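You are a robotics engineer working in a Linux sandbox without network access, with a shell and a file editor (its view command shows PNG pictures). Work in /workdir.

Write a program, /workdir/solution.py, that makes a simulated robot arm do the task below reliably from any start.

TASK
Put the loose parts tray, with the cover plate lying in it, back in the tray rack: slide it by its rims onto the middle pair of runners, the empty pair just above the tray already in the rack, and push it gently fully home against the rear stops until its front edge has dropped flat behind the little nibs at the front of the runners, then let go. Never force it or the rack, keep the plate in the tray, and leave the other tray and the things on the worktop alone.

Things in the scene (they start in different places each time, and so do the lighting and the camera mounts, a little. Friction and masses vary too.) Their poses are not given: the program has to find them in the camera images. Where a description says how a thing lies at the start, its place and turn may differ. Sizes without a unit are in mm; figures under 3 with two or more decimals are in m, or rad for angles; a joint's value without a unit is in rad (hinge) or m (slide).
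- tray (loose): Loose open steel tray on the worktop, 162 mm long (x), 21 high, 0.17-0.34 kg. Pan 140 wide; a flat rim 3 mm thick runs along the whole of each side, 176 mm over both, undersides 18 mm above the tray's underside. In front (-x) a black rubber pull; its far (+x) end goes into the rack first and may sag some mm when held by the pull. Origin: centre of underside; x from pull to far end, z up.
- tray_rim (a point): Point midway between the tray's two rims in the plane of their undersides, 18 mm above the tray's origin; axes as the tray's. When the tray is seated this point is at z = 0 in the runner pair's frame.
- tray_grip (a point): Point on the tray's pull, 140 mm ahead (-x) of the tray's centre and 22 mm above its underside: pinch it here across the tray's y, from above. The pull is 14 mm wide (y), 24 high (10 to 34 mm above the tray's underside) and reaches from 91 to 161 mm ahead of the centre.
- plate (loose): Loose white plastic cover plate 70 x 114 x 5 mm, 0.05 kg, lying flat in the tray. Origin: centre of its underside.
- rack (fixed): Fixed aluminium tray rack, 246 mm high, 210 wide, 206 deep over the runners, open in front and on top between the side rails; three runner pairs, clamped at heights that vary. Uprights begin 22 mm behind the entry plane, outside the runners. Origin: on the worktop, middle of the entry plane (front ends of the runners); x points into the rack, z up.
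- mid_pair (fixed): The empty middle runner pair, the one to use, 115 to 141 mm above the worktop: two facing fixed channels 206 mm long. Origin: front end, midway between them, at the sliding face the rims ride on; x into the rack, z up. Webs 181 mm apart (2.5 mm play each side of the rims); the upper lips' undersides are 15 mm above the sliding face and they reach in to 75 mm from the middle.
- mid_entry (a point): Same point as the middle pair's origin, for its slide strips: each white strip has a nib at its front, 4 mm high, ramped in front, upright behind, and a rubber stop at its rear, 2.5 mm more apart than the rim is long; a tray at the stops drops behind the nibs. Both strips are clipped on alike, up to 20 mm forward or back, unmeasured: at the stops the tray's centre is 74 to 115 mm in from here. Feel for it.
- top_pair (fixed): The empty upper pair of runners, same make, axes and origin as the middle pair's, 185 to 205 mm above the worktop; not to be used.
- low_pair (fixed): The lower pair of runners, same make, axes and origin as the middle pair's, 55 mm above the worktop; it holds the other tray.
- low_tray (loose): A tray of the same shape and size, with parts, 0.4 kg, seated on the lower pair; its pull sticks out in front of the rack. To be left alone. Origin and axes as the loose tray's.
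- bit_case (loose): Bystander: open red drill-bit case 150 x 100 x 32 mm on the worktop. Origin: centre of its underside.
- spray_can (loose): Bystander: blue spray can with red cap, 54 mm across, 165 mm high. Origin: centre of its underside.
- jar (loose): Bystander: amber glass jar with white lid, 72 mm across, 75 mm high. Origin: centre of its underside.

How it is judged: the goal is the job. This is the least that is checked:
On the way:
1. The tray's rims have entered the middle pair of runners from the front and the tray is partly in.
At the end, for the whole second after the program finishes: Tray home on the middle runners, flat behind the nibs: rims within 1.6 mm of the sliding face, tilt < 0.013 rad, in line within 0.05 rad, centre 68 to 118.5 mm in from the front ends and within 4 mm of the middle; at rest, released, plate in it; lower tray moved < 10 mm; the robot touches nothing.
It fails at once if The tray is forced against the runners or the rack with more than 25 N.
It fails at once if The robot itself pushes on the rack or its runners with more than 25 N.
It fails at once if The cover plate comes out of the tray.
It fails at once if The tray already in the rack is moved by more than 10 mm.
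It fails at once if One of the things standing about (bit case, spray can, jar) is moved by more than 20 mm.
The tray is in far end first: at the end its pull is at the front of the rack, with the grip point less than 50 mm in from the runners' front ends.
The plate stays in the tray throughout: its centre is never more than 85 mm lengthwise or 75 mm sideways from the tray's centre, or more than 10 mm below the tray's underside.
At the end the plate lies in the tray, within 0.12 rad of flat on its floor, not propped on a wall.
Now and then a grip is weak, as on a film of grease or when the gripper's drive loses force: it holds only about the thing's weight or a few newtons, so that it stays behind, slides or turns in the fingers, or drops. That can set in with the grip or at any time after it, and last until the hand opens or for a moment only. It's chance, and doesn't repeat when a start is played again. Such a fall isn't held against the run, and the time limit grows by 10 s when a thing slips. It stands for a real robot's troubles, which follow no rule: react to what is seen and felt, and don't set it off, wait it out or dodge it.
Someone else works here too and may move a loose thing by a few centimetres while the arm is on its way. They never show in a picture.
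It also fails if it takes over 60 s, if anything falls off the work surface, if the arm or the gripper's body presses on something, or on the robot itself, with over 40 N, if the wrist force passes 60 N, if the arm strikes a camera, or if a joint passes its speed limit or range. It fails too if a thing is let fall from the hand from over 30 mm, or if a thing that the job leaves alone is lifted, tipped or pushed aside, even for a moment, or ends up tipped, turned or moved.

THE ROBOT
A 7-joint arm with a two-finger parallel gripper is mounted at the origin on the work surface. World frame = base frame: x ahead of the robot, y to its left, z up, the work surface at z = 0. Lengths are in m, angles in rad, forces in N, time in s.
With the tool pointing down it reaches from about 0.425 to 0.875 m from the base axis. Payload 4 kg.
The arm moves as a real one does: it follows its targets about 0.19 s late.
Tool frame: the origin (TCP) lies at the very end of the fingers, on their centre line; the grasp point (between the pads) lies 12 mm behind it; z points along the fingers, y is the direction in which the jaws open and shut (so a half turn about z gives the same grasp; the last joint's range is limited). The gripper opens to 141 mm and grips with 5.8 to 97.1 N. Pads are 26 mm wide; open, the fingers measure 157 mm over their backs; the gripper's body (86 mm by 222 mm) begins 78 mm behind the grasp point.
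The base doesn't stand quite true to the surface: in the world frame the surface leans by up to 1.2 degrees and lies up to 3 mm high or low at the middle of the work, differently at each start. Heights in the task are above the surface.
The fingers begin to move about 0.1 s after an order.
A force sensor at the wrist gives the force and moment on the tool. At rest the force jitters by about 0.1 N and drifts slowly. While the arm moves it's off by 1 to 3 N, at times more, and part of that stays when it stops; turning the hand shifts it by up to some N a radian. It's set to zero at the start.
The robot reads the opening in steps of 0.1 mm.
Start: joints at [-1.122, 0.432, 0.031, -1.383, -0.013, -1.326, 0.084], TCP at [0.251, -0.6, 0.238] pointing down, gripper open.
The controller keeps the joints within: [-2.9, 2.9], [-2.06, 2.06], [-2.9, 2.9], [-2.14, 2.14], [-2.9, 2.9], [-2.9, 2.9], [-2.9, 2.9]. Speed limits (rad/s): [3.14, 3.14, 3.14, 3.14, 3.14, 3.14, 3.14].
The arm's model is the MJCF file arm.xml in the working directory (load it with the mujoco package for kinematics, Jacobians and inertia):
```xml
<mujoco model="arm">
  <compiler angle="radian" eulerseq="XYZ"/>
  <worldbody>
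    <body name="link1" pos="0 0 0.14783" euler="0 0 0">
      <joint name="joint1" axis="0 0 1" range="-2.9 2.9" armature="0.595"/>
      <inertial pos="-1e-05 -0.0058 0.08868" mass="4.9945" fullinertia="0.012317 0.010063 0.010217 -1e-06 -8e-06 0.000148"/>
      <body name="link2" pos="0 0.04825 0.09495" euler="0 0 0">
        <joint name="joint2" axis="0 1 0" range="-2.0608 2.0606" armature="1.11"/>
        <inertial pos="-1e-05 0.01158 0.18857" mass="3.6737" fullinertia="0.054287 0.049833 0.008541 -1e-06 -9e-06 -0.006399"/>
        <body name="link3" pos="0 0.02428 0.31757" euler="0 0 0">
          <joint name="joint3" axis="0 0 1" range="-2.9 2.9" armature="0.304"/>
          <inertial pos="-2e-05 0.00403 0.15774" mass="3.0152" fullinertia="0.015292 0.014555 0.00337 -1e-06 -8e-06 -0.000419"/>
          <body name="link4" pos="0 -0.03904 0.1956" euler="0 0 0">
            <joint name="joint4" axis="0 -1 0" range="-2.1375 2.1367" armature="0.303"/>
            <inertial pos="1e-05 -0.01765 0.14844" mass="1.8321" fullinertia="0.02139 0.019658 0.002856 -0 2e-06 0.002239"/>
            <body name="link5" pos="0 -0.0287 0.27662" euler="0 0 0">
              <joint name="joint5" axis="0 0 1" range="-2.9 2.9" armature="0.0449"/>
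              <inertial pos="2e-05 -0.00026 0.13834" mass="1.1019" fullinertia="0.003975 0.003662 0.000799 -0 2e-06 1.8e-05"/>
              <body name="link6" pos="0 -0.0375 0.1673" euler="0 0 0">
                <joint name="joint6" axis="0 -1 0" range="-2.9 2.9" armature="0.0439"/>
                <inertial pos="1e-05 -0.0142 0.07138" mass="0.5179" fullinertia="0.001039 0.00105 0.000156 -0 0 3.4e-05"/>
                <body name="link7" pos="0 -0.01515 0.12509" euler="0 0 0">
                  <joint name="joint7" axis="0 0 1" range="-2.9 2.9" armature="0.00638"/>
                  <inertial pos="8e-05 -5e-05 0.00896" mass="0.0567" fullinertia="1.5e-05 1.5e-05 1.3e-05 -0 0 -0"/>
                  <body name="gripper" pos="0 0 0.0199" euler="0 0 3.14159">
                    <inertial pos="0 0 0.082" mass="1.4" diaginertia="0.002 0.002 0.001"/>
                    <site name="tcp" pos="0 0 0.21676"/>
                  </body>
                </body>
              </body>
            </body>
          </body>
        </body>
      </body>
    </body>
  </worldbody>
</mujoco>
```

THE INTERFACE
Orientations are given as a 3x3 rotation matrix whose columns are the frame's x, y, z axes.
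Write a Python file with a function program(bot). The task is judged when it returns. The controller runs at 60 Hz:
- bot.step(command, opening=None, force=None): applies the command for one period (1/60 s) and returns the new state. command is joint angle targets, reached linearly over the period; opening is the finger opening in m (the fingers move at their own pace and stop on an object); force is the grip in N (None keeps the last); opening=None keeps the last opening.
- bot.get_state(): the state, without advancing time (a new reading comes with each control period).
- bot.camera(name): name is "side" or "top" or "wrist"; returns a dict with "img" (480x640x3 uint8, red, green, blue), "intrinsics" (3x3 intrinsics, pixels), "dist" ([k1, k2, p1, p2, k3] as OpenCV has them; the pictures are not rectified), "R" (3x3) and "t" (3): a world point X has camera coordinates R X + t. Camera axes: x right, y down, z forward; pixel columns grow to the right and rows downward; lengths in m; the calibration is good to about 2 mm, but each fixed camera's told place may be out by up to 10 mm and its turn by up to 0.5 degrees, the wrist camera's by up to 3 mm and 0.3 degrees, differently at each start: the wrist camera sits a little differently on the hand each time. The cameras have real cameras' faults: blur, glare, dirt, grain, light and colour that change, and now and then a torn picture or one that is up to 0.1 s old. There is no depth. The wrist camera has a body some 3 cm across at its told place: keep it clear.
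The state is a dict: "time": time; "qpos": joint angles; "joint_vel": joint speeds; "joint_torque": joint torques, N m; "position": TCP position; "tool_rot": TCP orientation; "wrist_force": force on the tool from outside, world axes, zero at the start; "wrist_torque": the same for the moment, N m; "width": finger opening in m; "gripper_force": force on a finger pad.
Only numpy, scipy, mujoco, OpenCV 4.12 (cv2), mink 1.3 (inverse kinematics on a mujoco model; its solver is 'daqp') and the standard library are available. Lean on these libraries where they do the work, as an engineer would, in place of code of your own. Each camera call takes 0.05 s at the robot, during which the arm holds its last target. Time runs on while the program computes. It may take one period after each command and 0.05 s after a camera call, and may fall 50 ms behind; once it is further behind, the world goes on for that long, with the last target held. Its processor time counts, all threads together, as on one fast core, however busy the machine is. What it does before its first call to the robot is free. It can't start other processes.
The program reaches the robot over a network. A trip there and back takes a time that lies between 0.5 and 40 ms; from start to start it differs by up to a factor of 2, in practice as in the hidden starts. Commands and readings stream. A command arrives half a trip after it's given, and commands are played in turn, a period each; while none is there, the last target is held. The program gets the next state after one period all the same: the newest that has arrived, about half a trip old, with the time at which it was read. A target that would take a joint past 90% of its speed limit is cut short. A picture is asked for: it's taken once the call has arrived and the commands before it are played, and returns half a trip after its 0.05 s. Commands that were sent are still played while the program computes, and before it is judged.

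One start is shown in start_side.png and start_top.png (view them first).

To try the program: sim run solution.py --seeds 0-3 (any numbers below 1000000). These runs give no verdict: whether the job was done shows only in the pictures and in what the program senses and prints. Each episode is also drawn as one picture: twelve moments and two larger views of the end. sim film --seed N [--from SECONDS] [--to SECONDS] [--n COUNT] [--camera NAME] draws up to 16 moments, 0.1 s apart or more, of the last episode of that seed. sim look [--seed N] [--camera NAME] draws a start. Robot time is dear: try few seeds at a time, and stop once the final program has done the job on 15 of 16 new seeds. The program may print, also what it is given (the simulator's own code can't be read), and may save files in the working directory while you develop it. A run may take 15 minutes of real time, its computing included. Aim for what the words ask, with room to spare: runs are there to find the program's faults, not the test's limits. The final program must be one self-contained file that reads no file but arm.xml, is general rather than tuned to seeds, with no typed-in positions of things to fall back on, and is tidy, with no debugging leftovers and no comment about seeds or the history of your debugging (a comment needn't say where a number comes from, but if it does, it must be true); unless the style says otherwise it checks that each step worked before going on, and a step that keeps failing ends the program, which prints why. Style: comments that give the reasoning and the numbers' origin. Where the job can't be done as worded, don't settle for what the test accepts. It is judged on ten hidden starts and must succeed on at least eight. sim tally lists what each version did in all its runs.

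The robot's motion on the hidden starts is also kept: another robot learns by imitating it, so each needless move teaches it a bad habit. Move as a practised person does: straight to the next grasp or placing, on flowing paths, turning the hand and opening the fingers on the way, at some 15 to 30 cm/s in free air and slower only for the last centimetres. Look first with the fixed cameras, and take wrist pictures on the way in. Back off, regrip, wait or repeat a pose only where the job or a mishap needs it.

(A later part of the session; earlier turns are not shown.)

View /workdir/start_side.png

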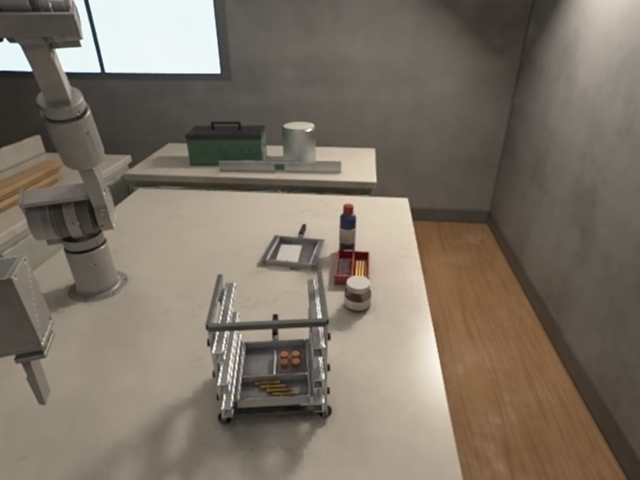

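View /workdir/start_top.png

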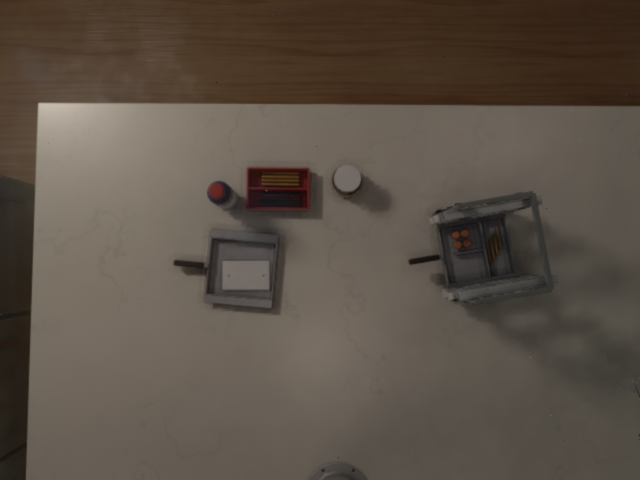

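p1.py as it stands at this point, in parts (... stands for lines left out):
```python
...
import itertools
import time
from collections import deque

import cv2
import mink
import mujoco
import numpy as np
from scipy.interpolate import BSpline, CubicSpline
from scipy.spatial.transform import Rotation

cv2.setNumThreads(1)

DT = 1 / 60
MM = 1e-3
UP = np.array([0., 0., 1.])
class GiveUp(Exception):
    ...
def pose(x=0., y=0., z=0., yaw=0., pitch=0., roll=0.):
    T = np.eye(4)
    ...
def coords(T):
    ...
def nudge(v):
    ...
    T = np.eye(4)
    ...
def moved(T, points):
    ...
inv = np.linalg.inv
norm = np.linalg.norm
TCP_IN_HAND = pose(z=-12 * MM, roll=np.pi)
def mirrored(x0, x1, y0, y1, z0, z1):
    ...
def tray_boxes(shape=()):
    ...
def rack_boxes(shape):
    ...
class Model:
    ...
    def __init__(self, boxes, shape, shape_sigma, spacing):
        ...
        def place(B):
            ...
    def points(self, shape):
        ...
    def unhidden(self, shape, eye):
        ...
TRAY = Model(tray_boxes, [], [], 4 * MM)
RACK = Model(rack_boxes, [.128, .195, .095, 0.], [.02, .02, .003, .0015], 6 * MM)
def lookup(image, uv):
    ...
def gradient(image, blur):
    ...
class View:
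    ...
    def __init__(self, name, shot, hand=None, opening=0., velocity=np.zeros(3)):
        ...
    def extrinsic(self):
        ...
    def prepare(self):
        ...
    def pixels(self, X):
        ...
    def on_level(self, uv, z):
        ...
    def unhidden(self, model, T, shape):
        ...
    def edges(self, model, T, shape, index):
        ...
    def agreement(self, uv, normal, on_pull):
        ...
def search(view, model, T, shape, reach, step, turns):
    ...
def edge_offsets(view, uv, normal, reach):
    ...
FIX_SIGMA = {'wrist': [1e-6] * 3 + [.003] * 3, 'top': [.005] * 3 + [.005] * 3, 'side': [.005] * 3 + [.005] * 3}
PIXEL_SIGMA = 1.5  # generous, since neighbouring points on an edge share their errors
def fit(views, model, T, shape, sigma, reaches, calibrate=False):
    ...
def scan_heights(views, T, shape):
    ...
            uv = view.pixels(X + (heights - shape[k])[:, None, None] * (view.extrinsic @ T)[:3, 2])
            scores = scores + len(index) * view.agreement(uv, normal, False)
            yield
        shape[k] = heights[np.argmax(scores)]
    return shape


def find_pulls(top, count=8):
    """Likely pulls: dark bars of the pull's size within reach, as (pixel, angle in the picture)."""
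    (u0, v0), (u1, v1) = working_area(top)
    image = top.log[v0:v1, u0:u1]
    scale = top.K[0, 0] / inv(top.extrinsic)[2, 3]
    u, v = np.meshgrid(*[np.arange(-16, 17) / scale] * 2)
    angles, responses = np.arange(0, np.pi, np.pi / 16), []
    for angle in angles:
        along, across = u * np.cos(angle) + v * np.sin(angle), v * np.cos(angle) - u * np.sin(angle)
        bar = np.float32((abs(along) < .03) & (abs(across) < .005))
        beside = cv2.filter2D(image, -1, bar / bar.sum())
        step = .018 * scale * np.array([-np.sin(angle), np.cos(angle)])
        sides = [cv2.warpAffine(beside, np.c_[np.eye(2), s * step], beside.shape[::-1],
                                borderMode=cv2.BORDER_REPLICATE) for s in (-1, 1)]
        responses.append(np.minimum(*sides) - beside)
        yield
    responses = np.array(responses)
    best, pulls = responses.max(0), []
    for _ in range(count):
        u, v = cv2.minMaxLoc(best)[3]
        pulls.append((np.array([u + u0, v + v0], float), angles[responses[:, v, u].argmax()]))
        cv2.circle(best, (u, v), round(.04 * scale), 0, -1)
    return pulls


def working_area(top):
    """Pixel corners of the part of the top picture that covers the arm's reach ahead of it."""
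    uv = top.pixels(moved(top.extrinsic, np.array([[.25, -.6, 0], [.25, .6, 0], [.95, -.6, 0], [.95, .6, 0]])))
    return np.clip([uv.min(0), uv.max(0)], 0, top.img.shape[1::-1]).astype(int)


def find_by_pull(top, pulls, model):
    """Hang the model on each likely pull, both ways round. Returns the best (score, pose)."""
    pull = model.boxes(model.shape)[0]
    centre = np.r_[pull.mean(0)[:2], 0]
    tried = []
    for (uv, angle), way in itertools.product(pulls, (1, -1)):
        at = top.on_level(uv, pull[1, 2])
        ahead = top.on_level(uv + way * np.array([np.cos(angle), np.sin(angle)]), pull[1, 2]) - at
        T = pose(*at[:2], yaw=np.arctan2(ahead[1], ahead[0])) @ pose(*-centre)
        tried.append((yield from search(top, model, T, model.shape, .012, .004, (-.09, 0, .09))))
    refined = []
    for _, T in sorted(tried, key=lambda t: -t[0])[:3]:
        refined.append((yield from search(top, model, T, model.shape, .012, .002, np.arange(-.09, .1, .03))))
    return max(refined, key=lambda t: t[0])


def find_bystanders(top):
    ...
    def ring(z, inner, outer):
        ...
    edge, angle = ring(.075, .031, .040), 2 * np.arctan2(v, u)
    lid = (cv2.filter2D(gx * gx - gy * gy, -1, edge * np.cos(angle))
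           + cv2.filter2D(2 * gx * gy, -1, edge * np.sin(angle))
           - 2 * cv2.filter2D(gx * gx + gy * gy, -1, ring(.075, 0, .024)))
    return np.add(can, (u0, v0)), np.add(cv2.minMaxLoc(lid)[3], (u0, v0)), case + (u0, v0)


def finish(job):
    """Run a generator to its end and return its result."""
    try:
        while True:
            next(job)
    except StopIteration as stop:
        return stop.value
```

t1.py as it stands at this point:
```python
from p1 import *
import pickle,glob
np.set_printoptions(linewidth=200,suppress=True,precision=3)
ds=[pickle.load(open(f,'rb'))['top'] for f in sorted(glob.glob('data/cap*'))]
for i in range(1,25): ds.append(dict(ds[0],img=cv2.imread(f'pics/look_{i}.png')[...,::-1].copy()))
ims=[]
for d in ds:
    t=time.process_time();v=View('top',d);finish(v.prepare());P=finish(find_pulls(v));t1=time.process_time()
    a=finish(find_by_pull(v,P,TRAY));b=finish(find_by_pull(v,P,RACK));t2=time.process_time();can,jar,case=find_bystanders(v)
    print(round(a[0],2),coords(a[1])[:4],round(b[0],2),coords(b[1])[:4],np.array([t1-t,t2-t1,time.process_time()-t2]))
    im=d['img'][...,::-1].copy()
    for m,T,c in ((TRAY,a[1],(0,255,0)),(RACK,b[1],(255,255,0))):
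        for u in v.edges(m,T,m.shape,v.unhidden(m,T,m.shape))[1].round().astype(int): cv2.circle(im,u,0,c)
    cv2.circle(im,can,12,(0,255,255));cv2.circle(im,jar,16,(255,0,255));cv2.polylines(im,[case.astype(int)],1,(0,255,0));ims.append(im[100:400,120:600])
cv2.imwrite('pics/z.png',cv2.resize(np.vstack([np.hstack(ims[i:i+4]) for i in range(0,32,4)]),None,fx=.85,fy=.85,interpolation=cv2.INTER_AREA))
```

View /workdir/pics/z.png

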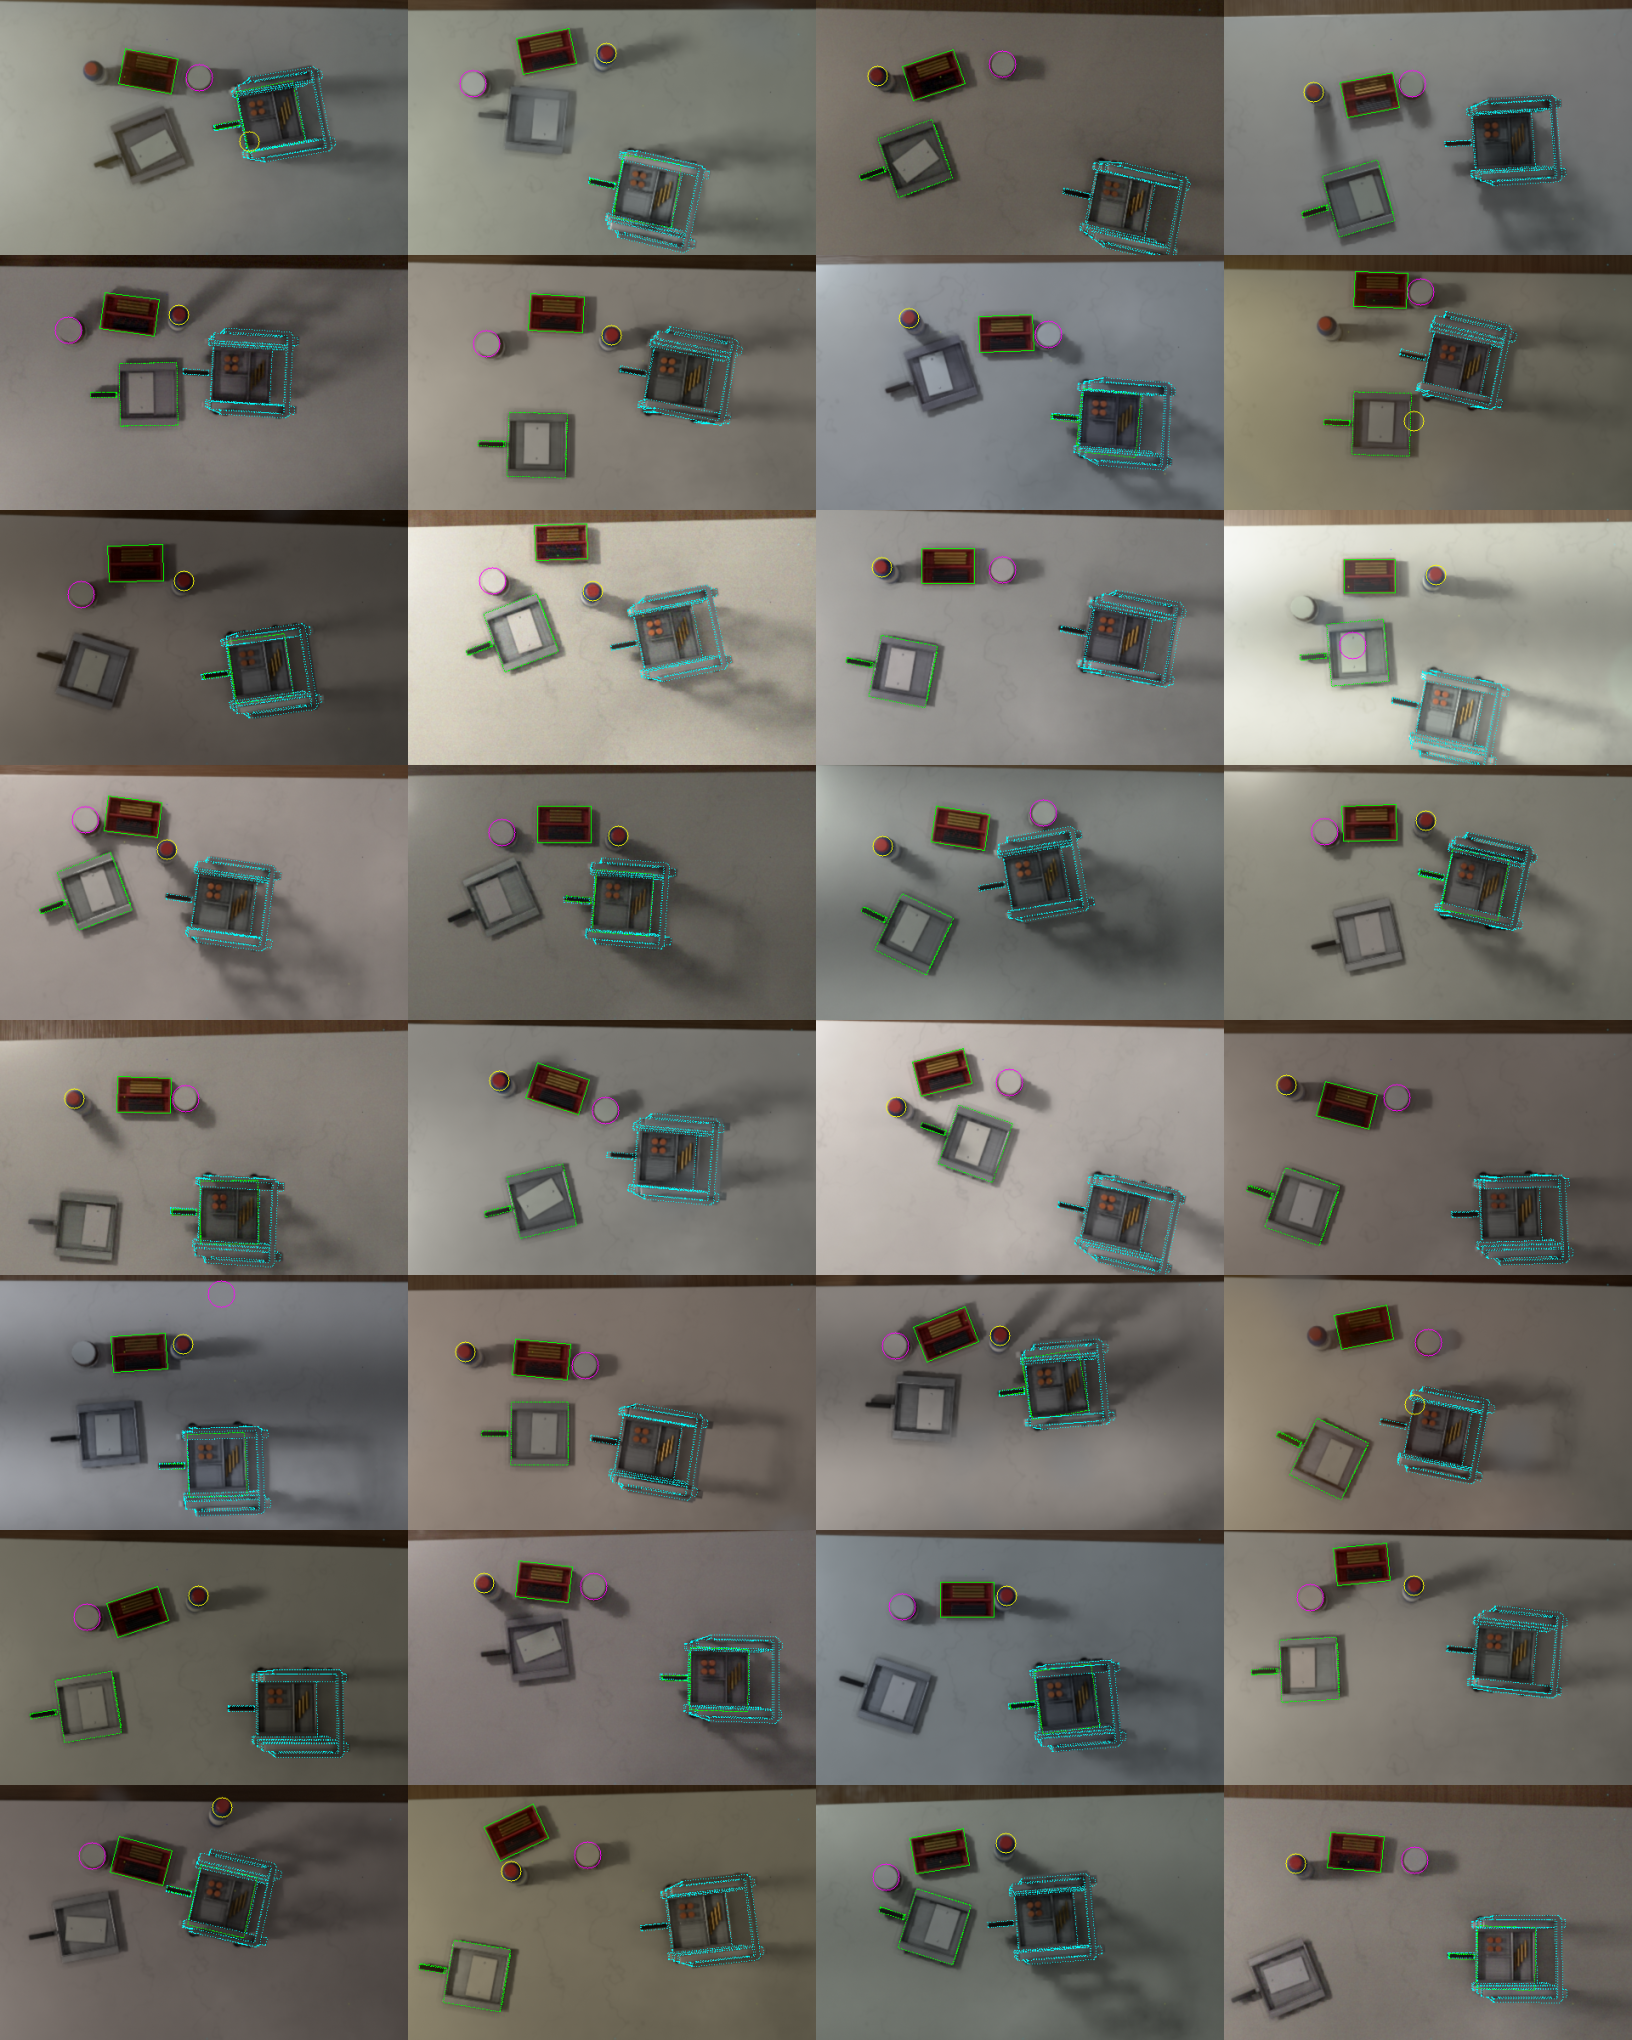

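```bash
cd /workdir; python - <<'E'
s=open('p1.py').read()
a=s.index("def find_pulls"); b=s.index("def working_area")
s=s[:a]+'''def find_pulls(top, count=8):
    """Likely pulls: dark bars of the pull's size within reach, as (pixel, angle in the picture)."""
    (u0, v0), (u1, v1) = working_area(top)
    image = top.log[v0:v1, u0:u1]
    scale = top.K[0, 0] / inv(top.extrinsic)[2, 3]

    def shifted(picture, by):
        du, dv = np.round(by * scale).astype(int)
        return np.roll(picture, (dv, du), (0, 1))

    angles, responses = np.arange(0, np.pi, np.pi / 16), []
    for angle in angles:
        along, across = np.array([[np.cos(angle), np.sin(angle)], [-np.sin(angle), np.cos(angle)]])
        bar = sum(shifted(image, s * along) for s in np.linspace(-.027, .027, 7))
        responses.append(np.minimum(shifted(bar, .016 * across), shifted(bar, -.016 * across)) - bar)
    responses = np.array(responses)
    best, pulls = responses.max(0), []
    for _ in range(count):
        u, v = cv2.minMaxLoc(best)[3]
        pulls.append((np.array([u + u0, v + v0], float), angles[responses[:, v, u].argmax()]))
        cv2.circle(best, (u, v), round(.04 * scale), 0, -1)
    return pulls


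'''+s[b:]
a=s.index("def find_by_pull"); b=s.index("def finish")
s=s[:a]+'''def outline(view, model, T):
    """Convex outline of a model in the picture."""
    return cv2.convexHull(view.pixels(moved(view.extrinsic @ T, model.base)).astype(np.int32))


def find_by_pull(top, pulls, model):
    """Hang the model on each likely pull, both ways round. Returns the best (score, pose)."""
    pull = model.boxes(model.shape)[0]
    centre = np.r_[pull.mean(0)[:2], 0]
    tried = []
    for (uv, angle), way in itertools.product(pulls, (1, -1)):
        at = top.on_level(uv, pull[1, 2])
        ahead = top.on_level(uv + way * np.array([np.cos(angle), np.sin(angle)]), pull[1, 2]) - at
        T = pose(*at[:2], yaw=np.arctan2(ahead[1], ahead[0])) @ pose(*-centre)
        tried.append(finish(search(top, model, T, model.shape, .012, .004, (-.09, 0, .09))))
    refined = [finish(search(top, model, T, model.shape, .012, .002, np.arange(-.09, .1, .03)))
               for _, T in sorted(tried, key=lambda t: -t[0])[:3]]
    return max(refined, key=lambda t: t[0])


def find_bystanders(top, outlines):
    """Pixels of the can's cap, the jar's lid and the bit case's corners, outside the outlines."""
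    (u0, v0), (u1, v1) = working_area(top)
    red, green, blue = cv2.split(cv2.log(top.img[v0:v1, u0:u1].astype(np.float32) + 8))
    vacant = np.ones(red.shape, np.float32)
    for corners in outlines:
        cv2.fillConvexPoly(vacant, corners - np.int32([u0, v0]), 0)
    height = inv(top.extrinsic)[2, 3]
    u, v = np.meshgrid(*[np.arange(-20., 21)] * 2)

    def ring_mean(image, z, inner, outer, factor=1):
        r = np.hypot(u, v) * (height - z) / top.K[0, 0]
        ring = (r >= inner) & (r < outer)
        return fftconvolve(image, np.float32(factor * ring / ring.sum()), 'same')

    # The case is the largest red patch.
    redness = cv2.GaussianBlur(red - green, (0, 0), 1)
    patch = np.uint8(vacant * (redness - np.median(redness[::4, ::4])) > .35)
    patch = cv2.morphologyEx(patch, cv2.MORPH_CLOSE, np.ones((3, 3), np.uint8))
    patches = [cv2.convexHull(c) for c in cv2.findContours(patch, cv2.RETR_EXTERNAL, cv2.CHAIN_APPROX_SIMPLE)[0]]
    if not patches:
        raise GiveUp("can't make out the things on the worktop")
    case = cv2.boxPoints(cv2.minAreaRect(max(patches, key=cv2.contourArea)))
    cv2.fillConvexPoly(vacant, np.int32(case), 0)
    # The can's cap is a disc much redder than the blue shoulder around it.
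    warmth = 2 * red - green - blue
    can = cv2.minMaxLoc(vacant * (ring_mean(warmth, .165, 0, .015) - ring_mean(warmth, .165, .019, .027)))[3]
    cv2.circle(vacant, can, 20, 0, -1)
    # The jar's lid is a disc whose edge faces its centre all round.
    gx, gy = cv2.split(top.soft[v0:v1, u0:u1])
    angle = 2 * np.arctan2(v, u)
    lid = (ring_mean(gx * gx - gy * gy, .075, .030, .041, np.cos(angle))
           + ring_mean(2 * gx * gy, .075, .030, .041, np.sin(angle)))
    jar = cv2.minMaxLoc(vacant * lid)[3]
    return np.add(can, (u0, v0)), np.add(jar, (u0, v0)), case + (u0, v0)


'''+s[b:]
s=s.replace("from scipy.spatial","from scipy.signal import fftconvolve\nfrom scipy.spatial")
open('p1.py','w').write(s)
s=open('t1.py').read()
s=s.replace("finish(find_pulls(v))","find_pulls(v)").replace("a=finish(find_by_pull(v,P,TRAY));b=finish(find_by_pull(v,P,RACK))","b=find_by_pull(v,P,RACK);o=outline(v,RACK,b[1]);a=find_by_pull(v,[p for p in P if cv2.pointPolygonTest(o,p[0],True)<-3],TRAY)").replace("find_bystanders(v)","find_bystanders(v,[o,outline(v,TRAY,a[1])])")
open('t1.py','w').write(s)
E
OPENBLAS_NUM_THREADS=1 python t1.py
```

View /workdir/pics/z.png

```text
0.16 [ 0.967 -0.641  0.    -1.46 ] 0.45 [ 0.602 -0.137  0.    -1.351] [0.506 0.368 0.036]
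0.24 [0.966 0.086 0.    1.498] 0.55 [ 0.456 -0.064  0.    -1.806] [0.099 0.42  0.028]
0.79 [ 0.53   0.227  0.    -1.223] 0.51 [ 0.434 -0.252  0.    -1.783] [0.184 0.368 0.031]
0.77 [ 0.411  0.154  0.    -1.305] 0.48 [ 0.56  -0.155  0.    -1.531] [0.051 0.312 0.034]
0.33 [ 0.951  0.09   0.    -1.556] 0.43 [ 0.643 -0.078  0.    -1.616] [0.191 0.373 0.032]
0.78 [ 0.435  0.159  0.    -1.567] 0.39 [ 0.64  -0.129  0.    -1.739] [0.141 0.357 0.037]
0.44 [ 0.769  0.133  0.    -4.672] 0.46 [ 0.501 -0.216  0.    -1.68 ] [0.122 0.362 0.045]
0.77 [ 0.498  0.086  0.    -1.591] 0.44 [ 0.683 -0.031  0.    -1.79 ] [0.074 0.474 0.034]
0.32 [0.938 0.154 0.    1.562] 0.53 [ 0.494 -0.105  0.    -1.411] [0.05  0.407 0.037]
0.76 [ 0.6    0.212  0.    -1.184] 0.44 [ 0.578 -0.106  0.    -1.351] [0.114 0.552 0.047]
0.73 [ 0.489  0.281  0.    -1.742] 0.38 [ 0.607 -0.222  0.    -1.745] [0.086 0.639 0.06 ]
0.74 [ 0.546  0.152  0.    -1.457] 0.46 [ 0.406 -0.015  0.    -1.741] [0.081 0.543 0.055]
0.7 [ 0.59   0.264  0.    -1.183] 0.45 [ 0.571 -0.006  0.    -1.684] [0.111 0.607 0.059]
0.8 [ 0.573  0.268  0.    -1.124] 0.48 [ 0.568  0.021  0.    -1.637] [0.088 0.659 0.052]
0.7 [ 0.469  0.25   0.    -1.997] 0.39 [ 0.613  0.003  0.    -1.381] [0.114 0.625 0.054]
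0.67 [ 0.47   0.122  0.    -1.321] 0.56 [ 0.637 -0.081  0.    -1.775] [0.096 0.609 0.052]
0.36 [ 0.771 -0.032  0.    -1.639] 0.42 [ 0.416 -0.021  0.    -1.606] [0.117 0.542 0.057]
0.27 [ 0.945  0.122  0.    -1.58 ] 0.42 [ 0.569 -0.109  0.    -1.637] [0.107 0.632 0.051]
0.76 [ 0.602  0.08   0.    -1.88 ] 0.52 [ 0.425 -0.217  0.    -1.772] [0.094 0.442 0.036]
0.74 [ 0.419  0.304  0.    -1.875] 0.43 [ 0.414 -0.179  0.    -1.546] [0.094 0.342 0.039]
0.74 [ 0.497  0.22   0.    -1.457] 0.46 [ 0.418  0.008  0.    -1.516] [0.063 0.457 0.033]
0.74 [ 0.501  0.156  0.    -1.547] 0.41 [ 0.482 -0.064  0.    -1.697] [0.082 0.349 0.036]
0.23 [ 0.935  0.165  0.    -4.692] 0.38 [ 0.621 -0.042  0.    -1.471] [0.076 0.357 0.033]
0.24 [0.958 0.087 0.    1.502] 0.14 [ 0.936  0.027  0.    -4.602] [0.078 0.356 0.031]
0.77 [ 0.447  0.277  0.    -1.381] 0.51 [ 0.455 -0.179  0.    -1.546] [0.059 0.399 0.036]
0.61 [ 0.603  0.159  0.    -1.518] 0.5 [ 0.542 -0.245  0.    -1.577] [0.072 0.38  0.038]
0.72 [ 0.476  0.308  0.    -1.876] 0.46 [ 0.462 -0.08   0.    -1.457] [0.066 0.559 0.045]
0.35 [ 0.937  0.168  0.    -4.602] 0.42 [ 0.613 -0.161  0.    -1.638] [0.116 0.42  0.045]
0.72 [ 0.539  0.286  0.    -1.381] 0.41 [ 0.642 -0.003  0.    -1.775] [0.109 0.403 0.03 ]
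0.78 [ 0.406  0.332  0.    -1.726] 0.45 [ 0.559 -0.19   0.    -1.441] [0.068 0.493 0.052]
0.74 [ 0.547  0.193  0.    -1.848] 0.44 [ 0.562 -0.022  0.    -1.471] [0.097 0.56  0.052]
0.41 [ 0.394  0.517  0.    -4.296] 0.51 [ 0.478 -0.167  0.    -1.547] [0.093 0.531 0.056]
```

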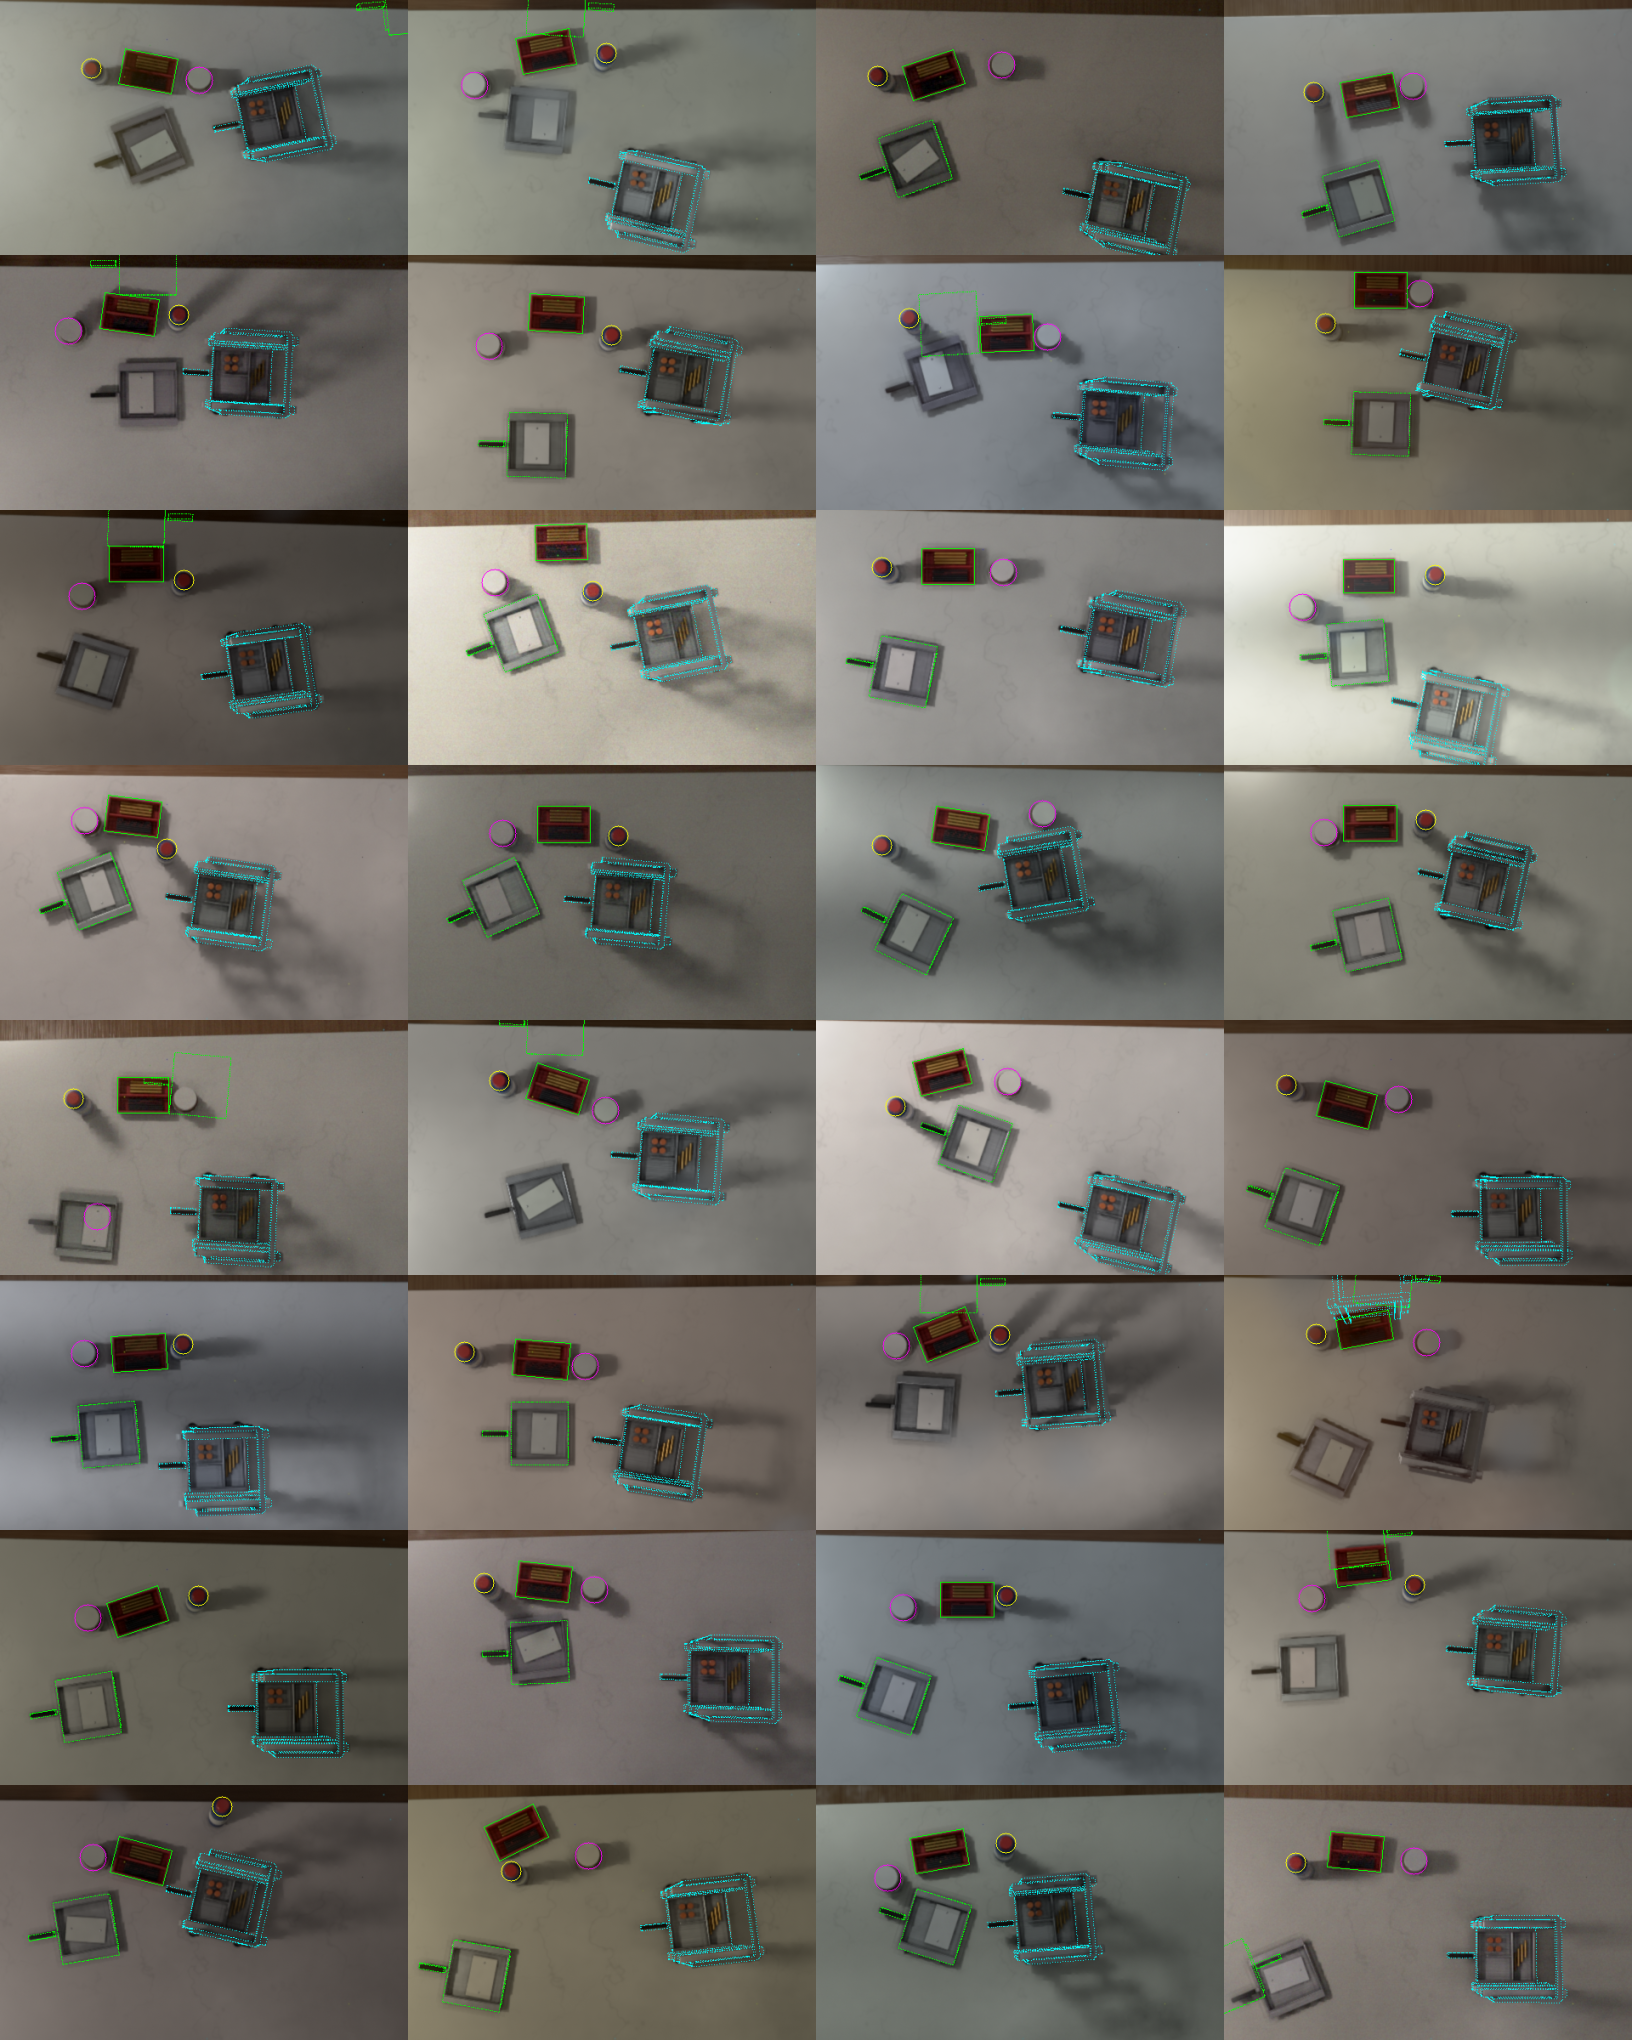

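```bash
cd /workdir; python - <<'E'
s=open('p1.py').read()
a=s.index("def find_pulls"); b=s.index("def working_area")
s=s[:a]+'''def find_tray_outlines(top, count=5):
    """Poses on the worktop at which the top picture shows something like a tray's outline.

    Edge directions are doubled, so that light-to-dark and dark-to-light count alike, and matched
    at half resolution for every heading that the wrist can reach.
    """
    (u0, v0), (u1, v1) = working_area(top)
    gx, gy = cv2.split(top.soft[v0:v1, u0:u1])
    doubled = cv2.pyrDown(gx * gx - gy * gy) + 1j * cv2.pyrDown(2 * gx * gy)
    size = [fft.next_fast_len(n + 40) for n in doubled.shape]
    spectrum = fft.fft2(doubled, size)
    level = 20 * MM
    middle = top.on_level(((u0 + u1) / 2, (v0 + v1) / 2), level)
    origin = top.pixels(moved(top.extrinsic, middle))
    best, heading = np.zeros(doubled.shape, np.float32), np.zeros(doubled.shape)
    for yaw in np.radians(np.arange(-160, -19, 5)):
        T = pose(*middle[:2], yaw=yaw)
        index = top.unhidden(TRAY, T, TRAY.shape)
        _, uv, normal = top.edges(TRAY, T, TRAY.shape, index)
        template = np.zeros(size, np.complex64)
        du, dv = np.round((uv - origin) / 2).astype(int).T
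        np.add.at(template, (dv, du), (normal @ [1, 1j]) ** 2 / len(index))
        score = fft.ifft2(spectrum * fft.fft2(template).conj()).real[:len(best), :best.shape[1]]
        heading[score > best] = yaw
        best = np.maximum(best, score)
    poses = []
    for _ in range(count):
        u, v = cv2.minMaxLoc(best)[3]
        poses.append(pose(*top.on_level((u0 + 2 * u, v0 + 2 * v), level)[:2], yaw=heading[v, u]))
        cv2.circle(best, (u, v), 3, 0, -1)
        best *= 1 - .3 * (np.hypot(*np.ogrid[-v:len(best) - v, -u:best.shape[1] - u]) < 15)
    return poses


'''+s[b:]
a=s.index("def find_by_pull"); b=s.index("def find_bystanders")
s=s[:a]+'''def best_of(top, model, guesses):
    """The best (score, pose) of the model near any of the guesses."""
    tried = [finish(search(top, model, T, model.shape, .02, .004, (-.07, 0, .07))) for T in guesses]
    _, T = max(tried, key=lambda t: t[0])
    return finish(search(top, model, T, model.shape, .008, .002, np.arange(-.08, .09, .02)))


'''+s[b:]
s=s.replace("from scipy.interp","from scipy import fft\nfrom scipy.interp")
open('p1.py','w').write(s)
s=open('t1.py').read()
s=s.replace("find_pulls(v)","find_tray_outlines(v)").replace("b=find_by_pull(v,P,RACK)","b=best_of(v,RACK,[T@pose(-.095) for T in P])").replace("a=find_by_pull(v,[p for p in P if cv2.pointPolygonTest(o,p[0],True)<-3],TRAY)","a=best_of(v,TRAY,[T for T in P if norm((inv(b[1])@T)[:2,3]-[.095,0])>.15])")
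open('t1.py','w').write(s)
E
OPENBLAS_NUM_THREADS=1 python t1.py
```

View /workdir/pics/z.png

```text
0.76 [ 0.541  0.111  0.    -1.172] 0.47 [ 0.604 -0.138  0.    -1.366] [0.233 0.187 0.074]
0.56 [ 0.633  0.121  0.    -1.688] 0.54 [ 0.455 -0.063  0.    -1.795] [0.219 0.193 0.073]
0.81 [ 0.53   0.228  0.    -1.222] 0.53 [ 0.434 -0.252  0.    -1.785] [0.221 0.179 0.059]
0.77 [ 0.411  0.154  0.    -1.309] 0.47 [ 0.563 -0.156  0.    -1.554] [0.213 0.195 0.068]
0.82 [ 0.581  0.083  0.    -1.551] 0.47 [ 0.639 -0.083  0.    -1.588] [0.226 0.197 0.066]
0.7 [ 0.626 -0.221  0.    -1.718] 0.39 [ 0.431  0.232  0.    -1.571] [0.229 0.189 0.081]
0.69 [ 0.631  0.154  0.    -1.262] 0.45 [ 0.497 -0.216  0.    -1.658] [0.215 0.181 0.057]
0.78 [ 0.497  0.084  0.    -1.591] 0.44 [ 0.679 -0.032  0.    -1.755] [0.221 0.182 0.067]
0.66 [ 0.502  0.259  0.    -1.763] 0.54 [ 0.496 -0.116  0.    -1.414] [0.211 0.192 0.066]
0.75 [ 0.602  0.212  0.    -1.172] 0.45 [ 0.577 -0.106  0.    -1.359] [0.218 0.204 0.069]
0.74 [ 0.491  0.282  0.    -1.745] 0.36 [ 0.609 -0.219  0.    -1.745] [0.22 0.18 0.04]
0.74 [ 0.545  0.151  0.    -1.464] 0.46 [ 0.405 -0.015  0.    -1.745] [0.19  0.194 0.049]
0.7 [ 0.59   0.264  0.    -1.172] 0.45 [ 0.572 -0.006  0.    -1.688] [0.223 0.184 0.035]
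0.8 [ 0.573  0.269  0.    -1.114] 0.44 [ 0.567  0.018  0.    -1.638] [0.177 0.168 0.05 ]
0.7 [ 0.471  0.25   0.    -1.987] 0.38 [ 0.608  0.009  0.    -1.376] [0.177 0.135 0.033]
0.67 [ 0.468  0.123  0.    -1.329] 0.57 [ 0.636 -0.08   0.    -1.765] [0.121 0.213 0.033]
0.72 [ 0.366  0.282  0.    -1.621] 0.47 [ 0.413 -0.022  0.    -1.571] [0.269 0.228 0.062]
0.77 [ 0.437  0.149  0.    -1.309] 0.41 [ 0.568 -0.109  0.    -1.641] [0.27  0.228 0.069]
0.75 [ 0.602  0.08   0.    -1.88 ] 0.48 [ 0.426 -0.218  0.    -1.763] [0.267 0.224 0.067]
0.76 [ 0.418  0.306  0.    -1.89 ] 0.49 [ 0.412 -0.178  0.    -1.521] [0.244 0.145 0.033]
0.74 [ 0.5    0.221  0.    -1.444] 0.48 [ 0.418  0.009  0.    -1.504] [0.129 0.139 0.042]
0.74 [ 0.502  0.156  0.    -1.551] 0.42 [ 0.484 -0.058  0.    -1.705] [0.172 0.145 0.037]
0.62 [ 0.57   0.225  0.    -1.621] 0.38 [ 0.622 -0.055  0.    -1.466] [0.167 0.152 0.05 ]
0.71 [ 0.428  0.23   0.    -2.007] 0.49 [ 0.527  0.018  0.    -1.785] [0.205 0.194 0.037]
0.79 [ 0.446  0.279  0.    -1.396] 0.51 [ 0.455 -0.182  0.    -1.551] [0.2   0.155 0.04 ]
0.72 [ 0.617  0.167  0.    -1.416] 0.5 [ 0.541 -0.247  0.    -1.571] [0.169 0.133 0.039]
0.73 [ 0.476  0.307  0.    -1.863] 0.44 [ 0.463 -0.081  0.    -1.446] [0.213 0.157 0.046]
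0.72 [ 0.55   0.291  0.    -1.504] 0.42 [ 0.613 -0.165  0.    -1.658] [0.193 0.203 0.058]
0.73 [ 0.54   0.287  0.    -1.376] 0.41 [ 0.641 -0.001  0.    -1.763] [0.224 0.199 0.058]
0.79 [ 0.405  0.33   0.    -1.725] 0.46 [ 0.562 -0.192  0.    -1.446] [0.22  0.205 0.053]
0.75 [ 0.547  0.193  0.    -1.853] 0.42 [ 0.563 -0.026  0.    -1.466] [0.175 0.149 0.053]
0.72 [ 0.399  0.35   0.    -1.134] 0.47 [ 0.474 -0.167  0.    -1.551] [0.199 0.156 0.068]
```

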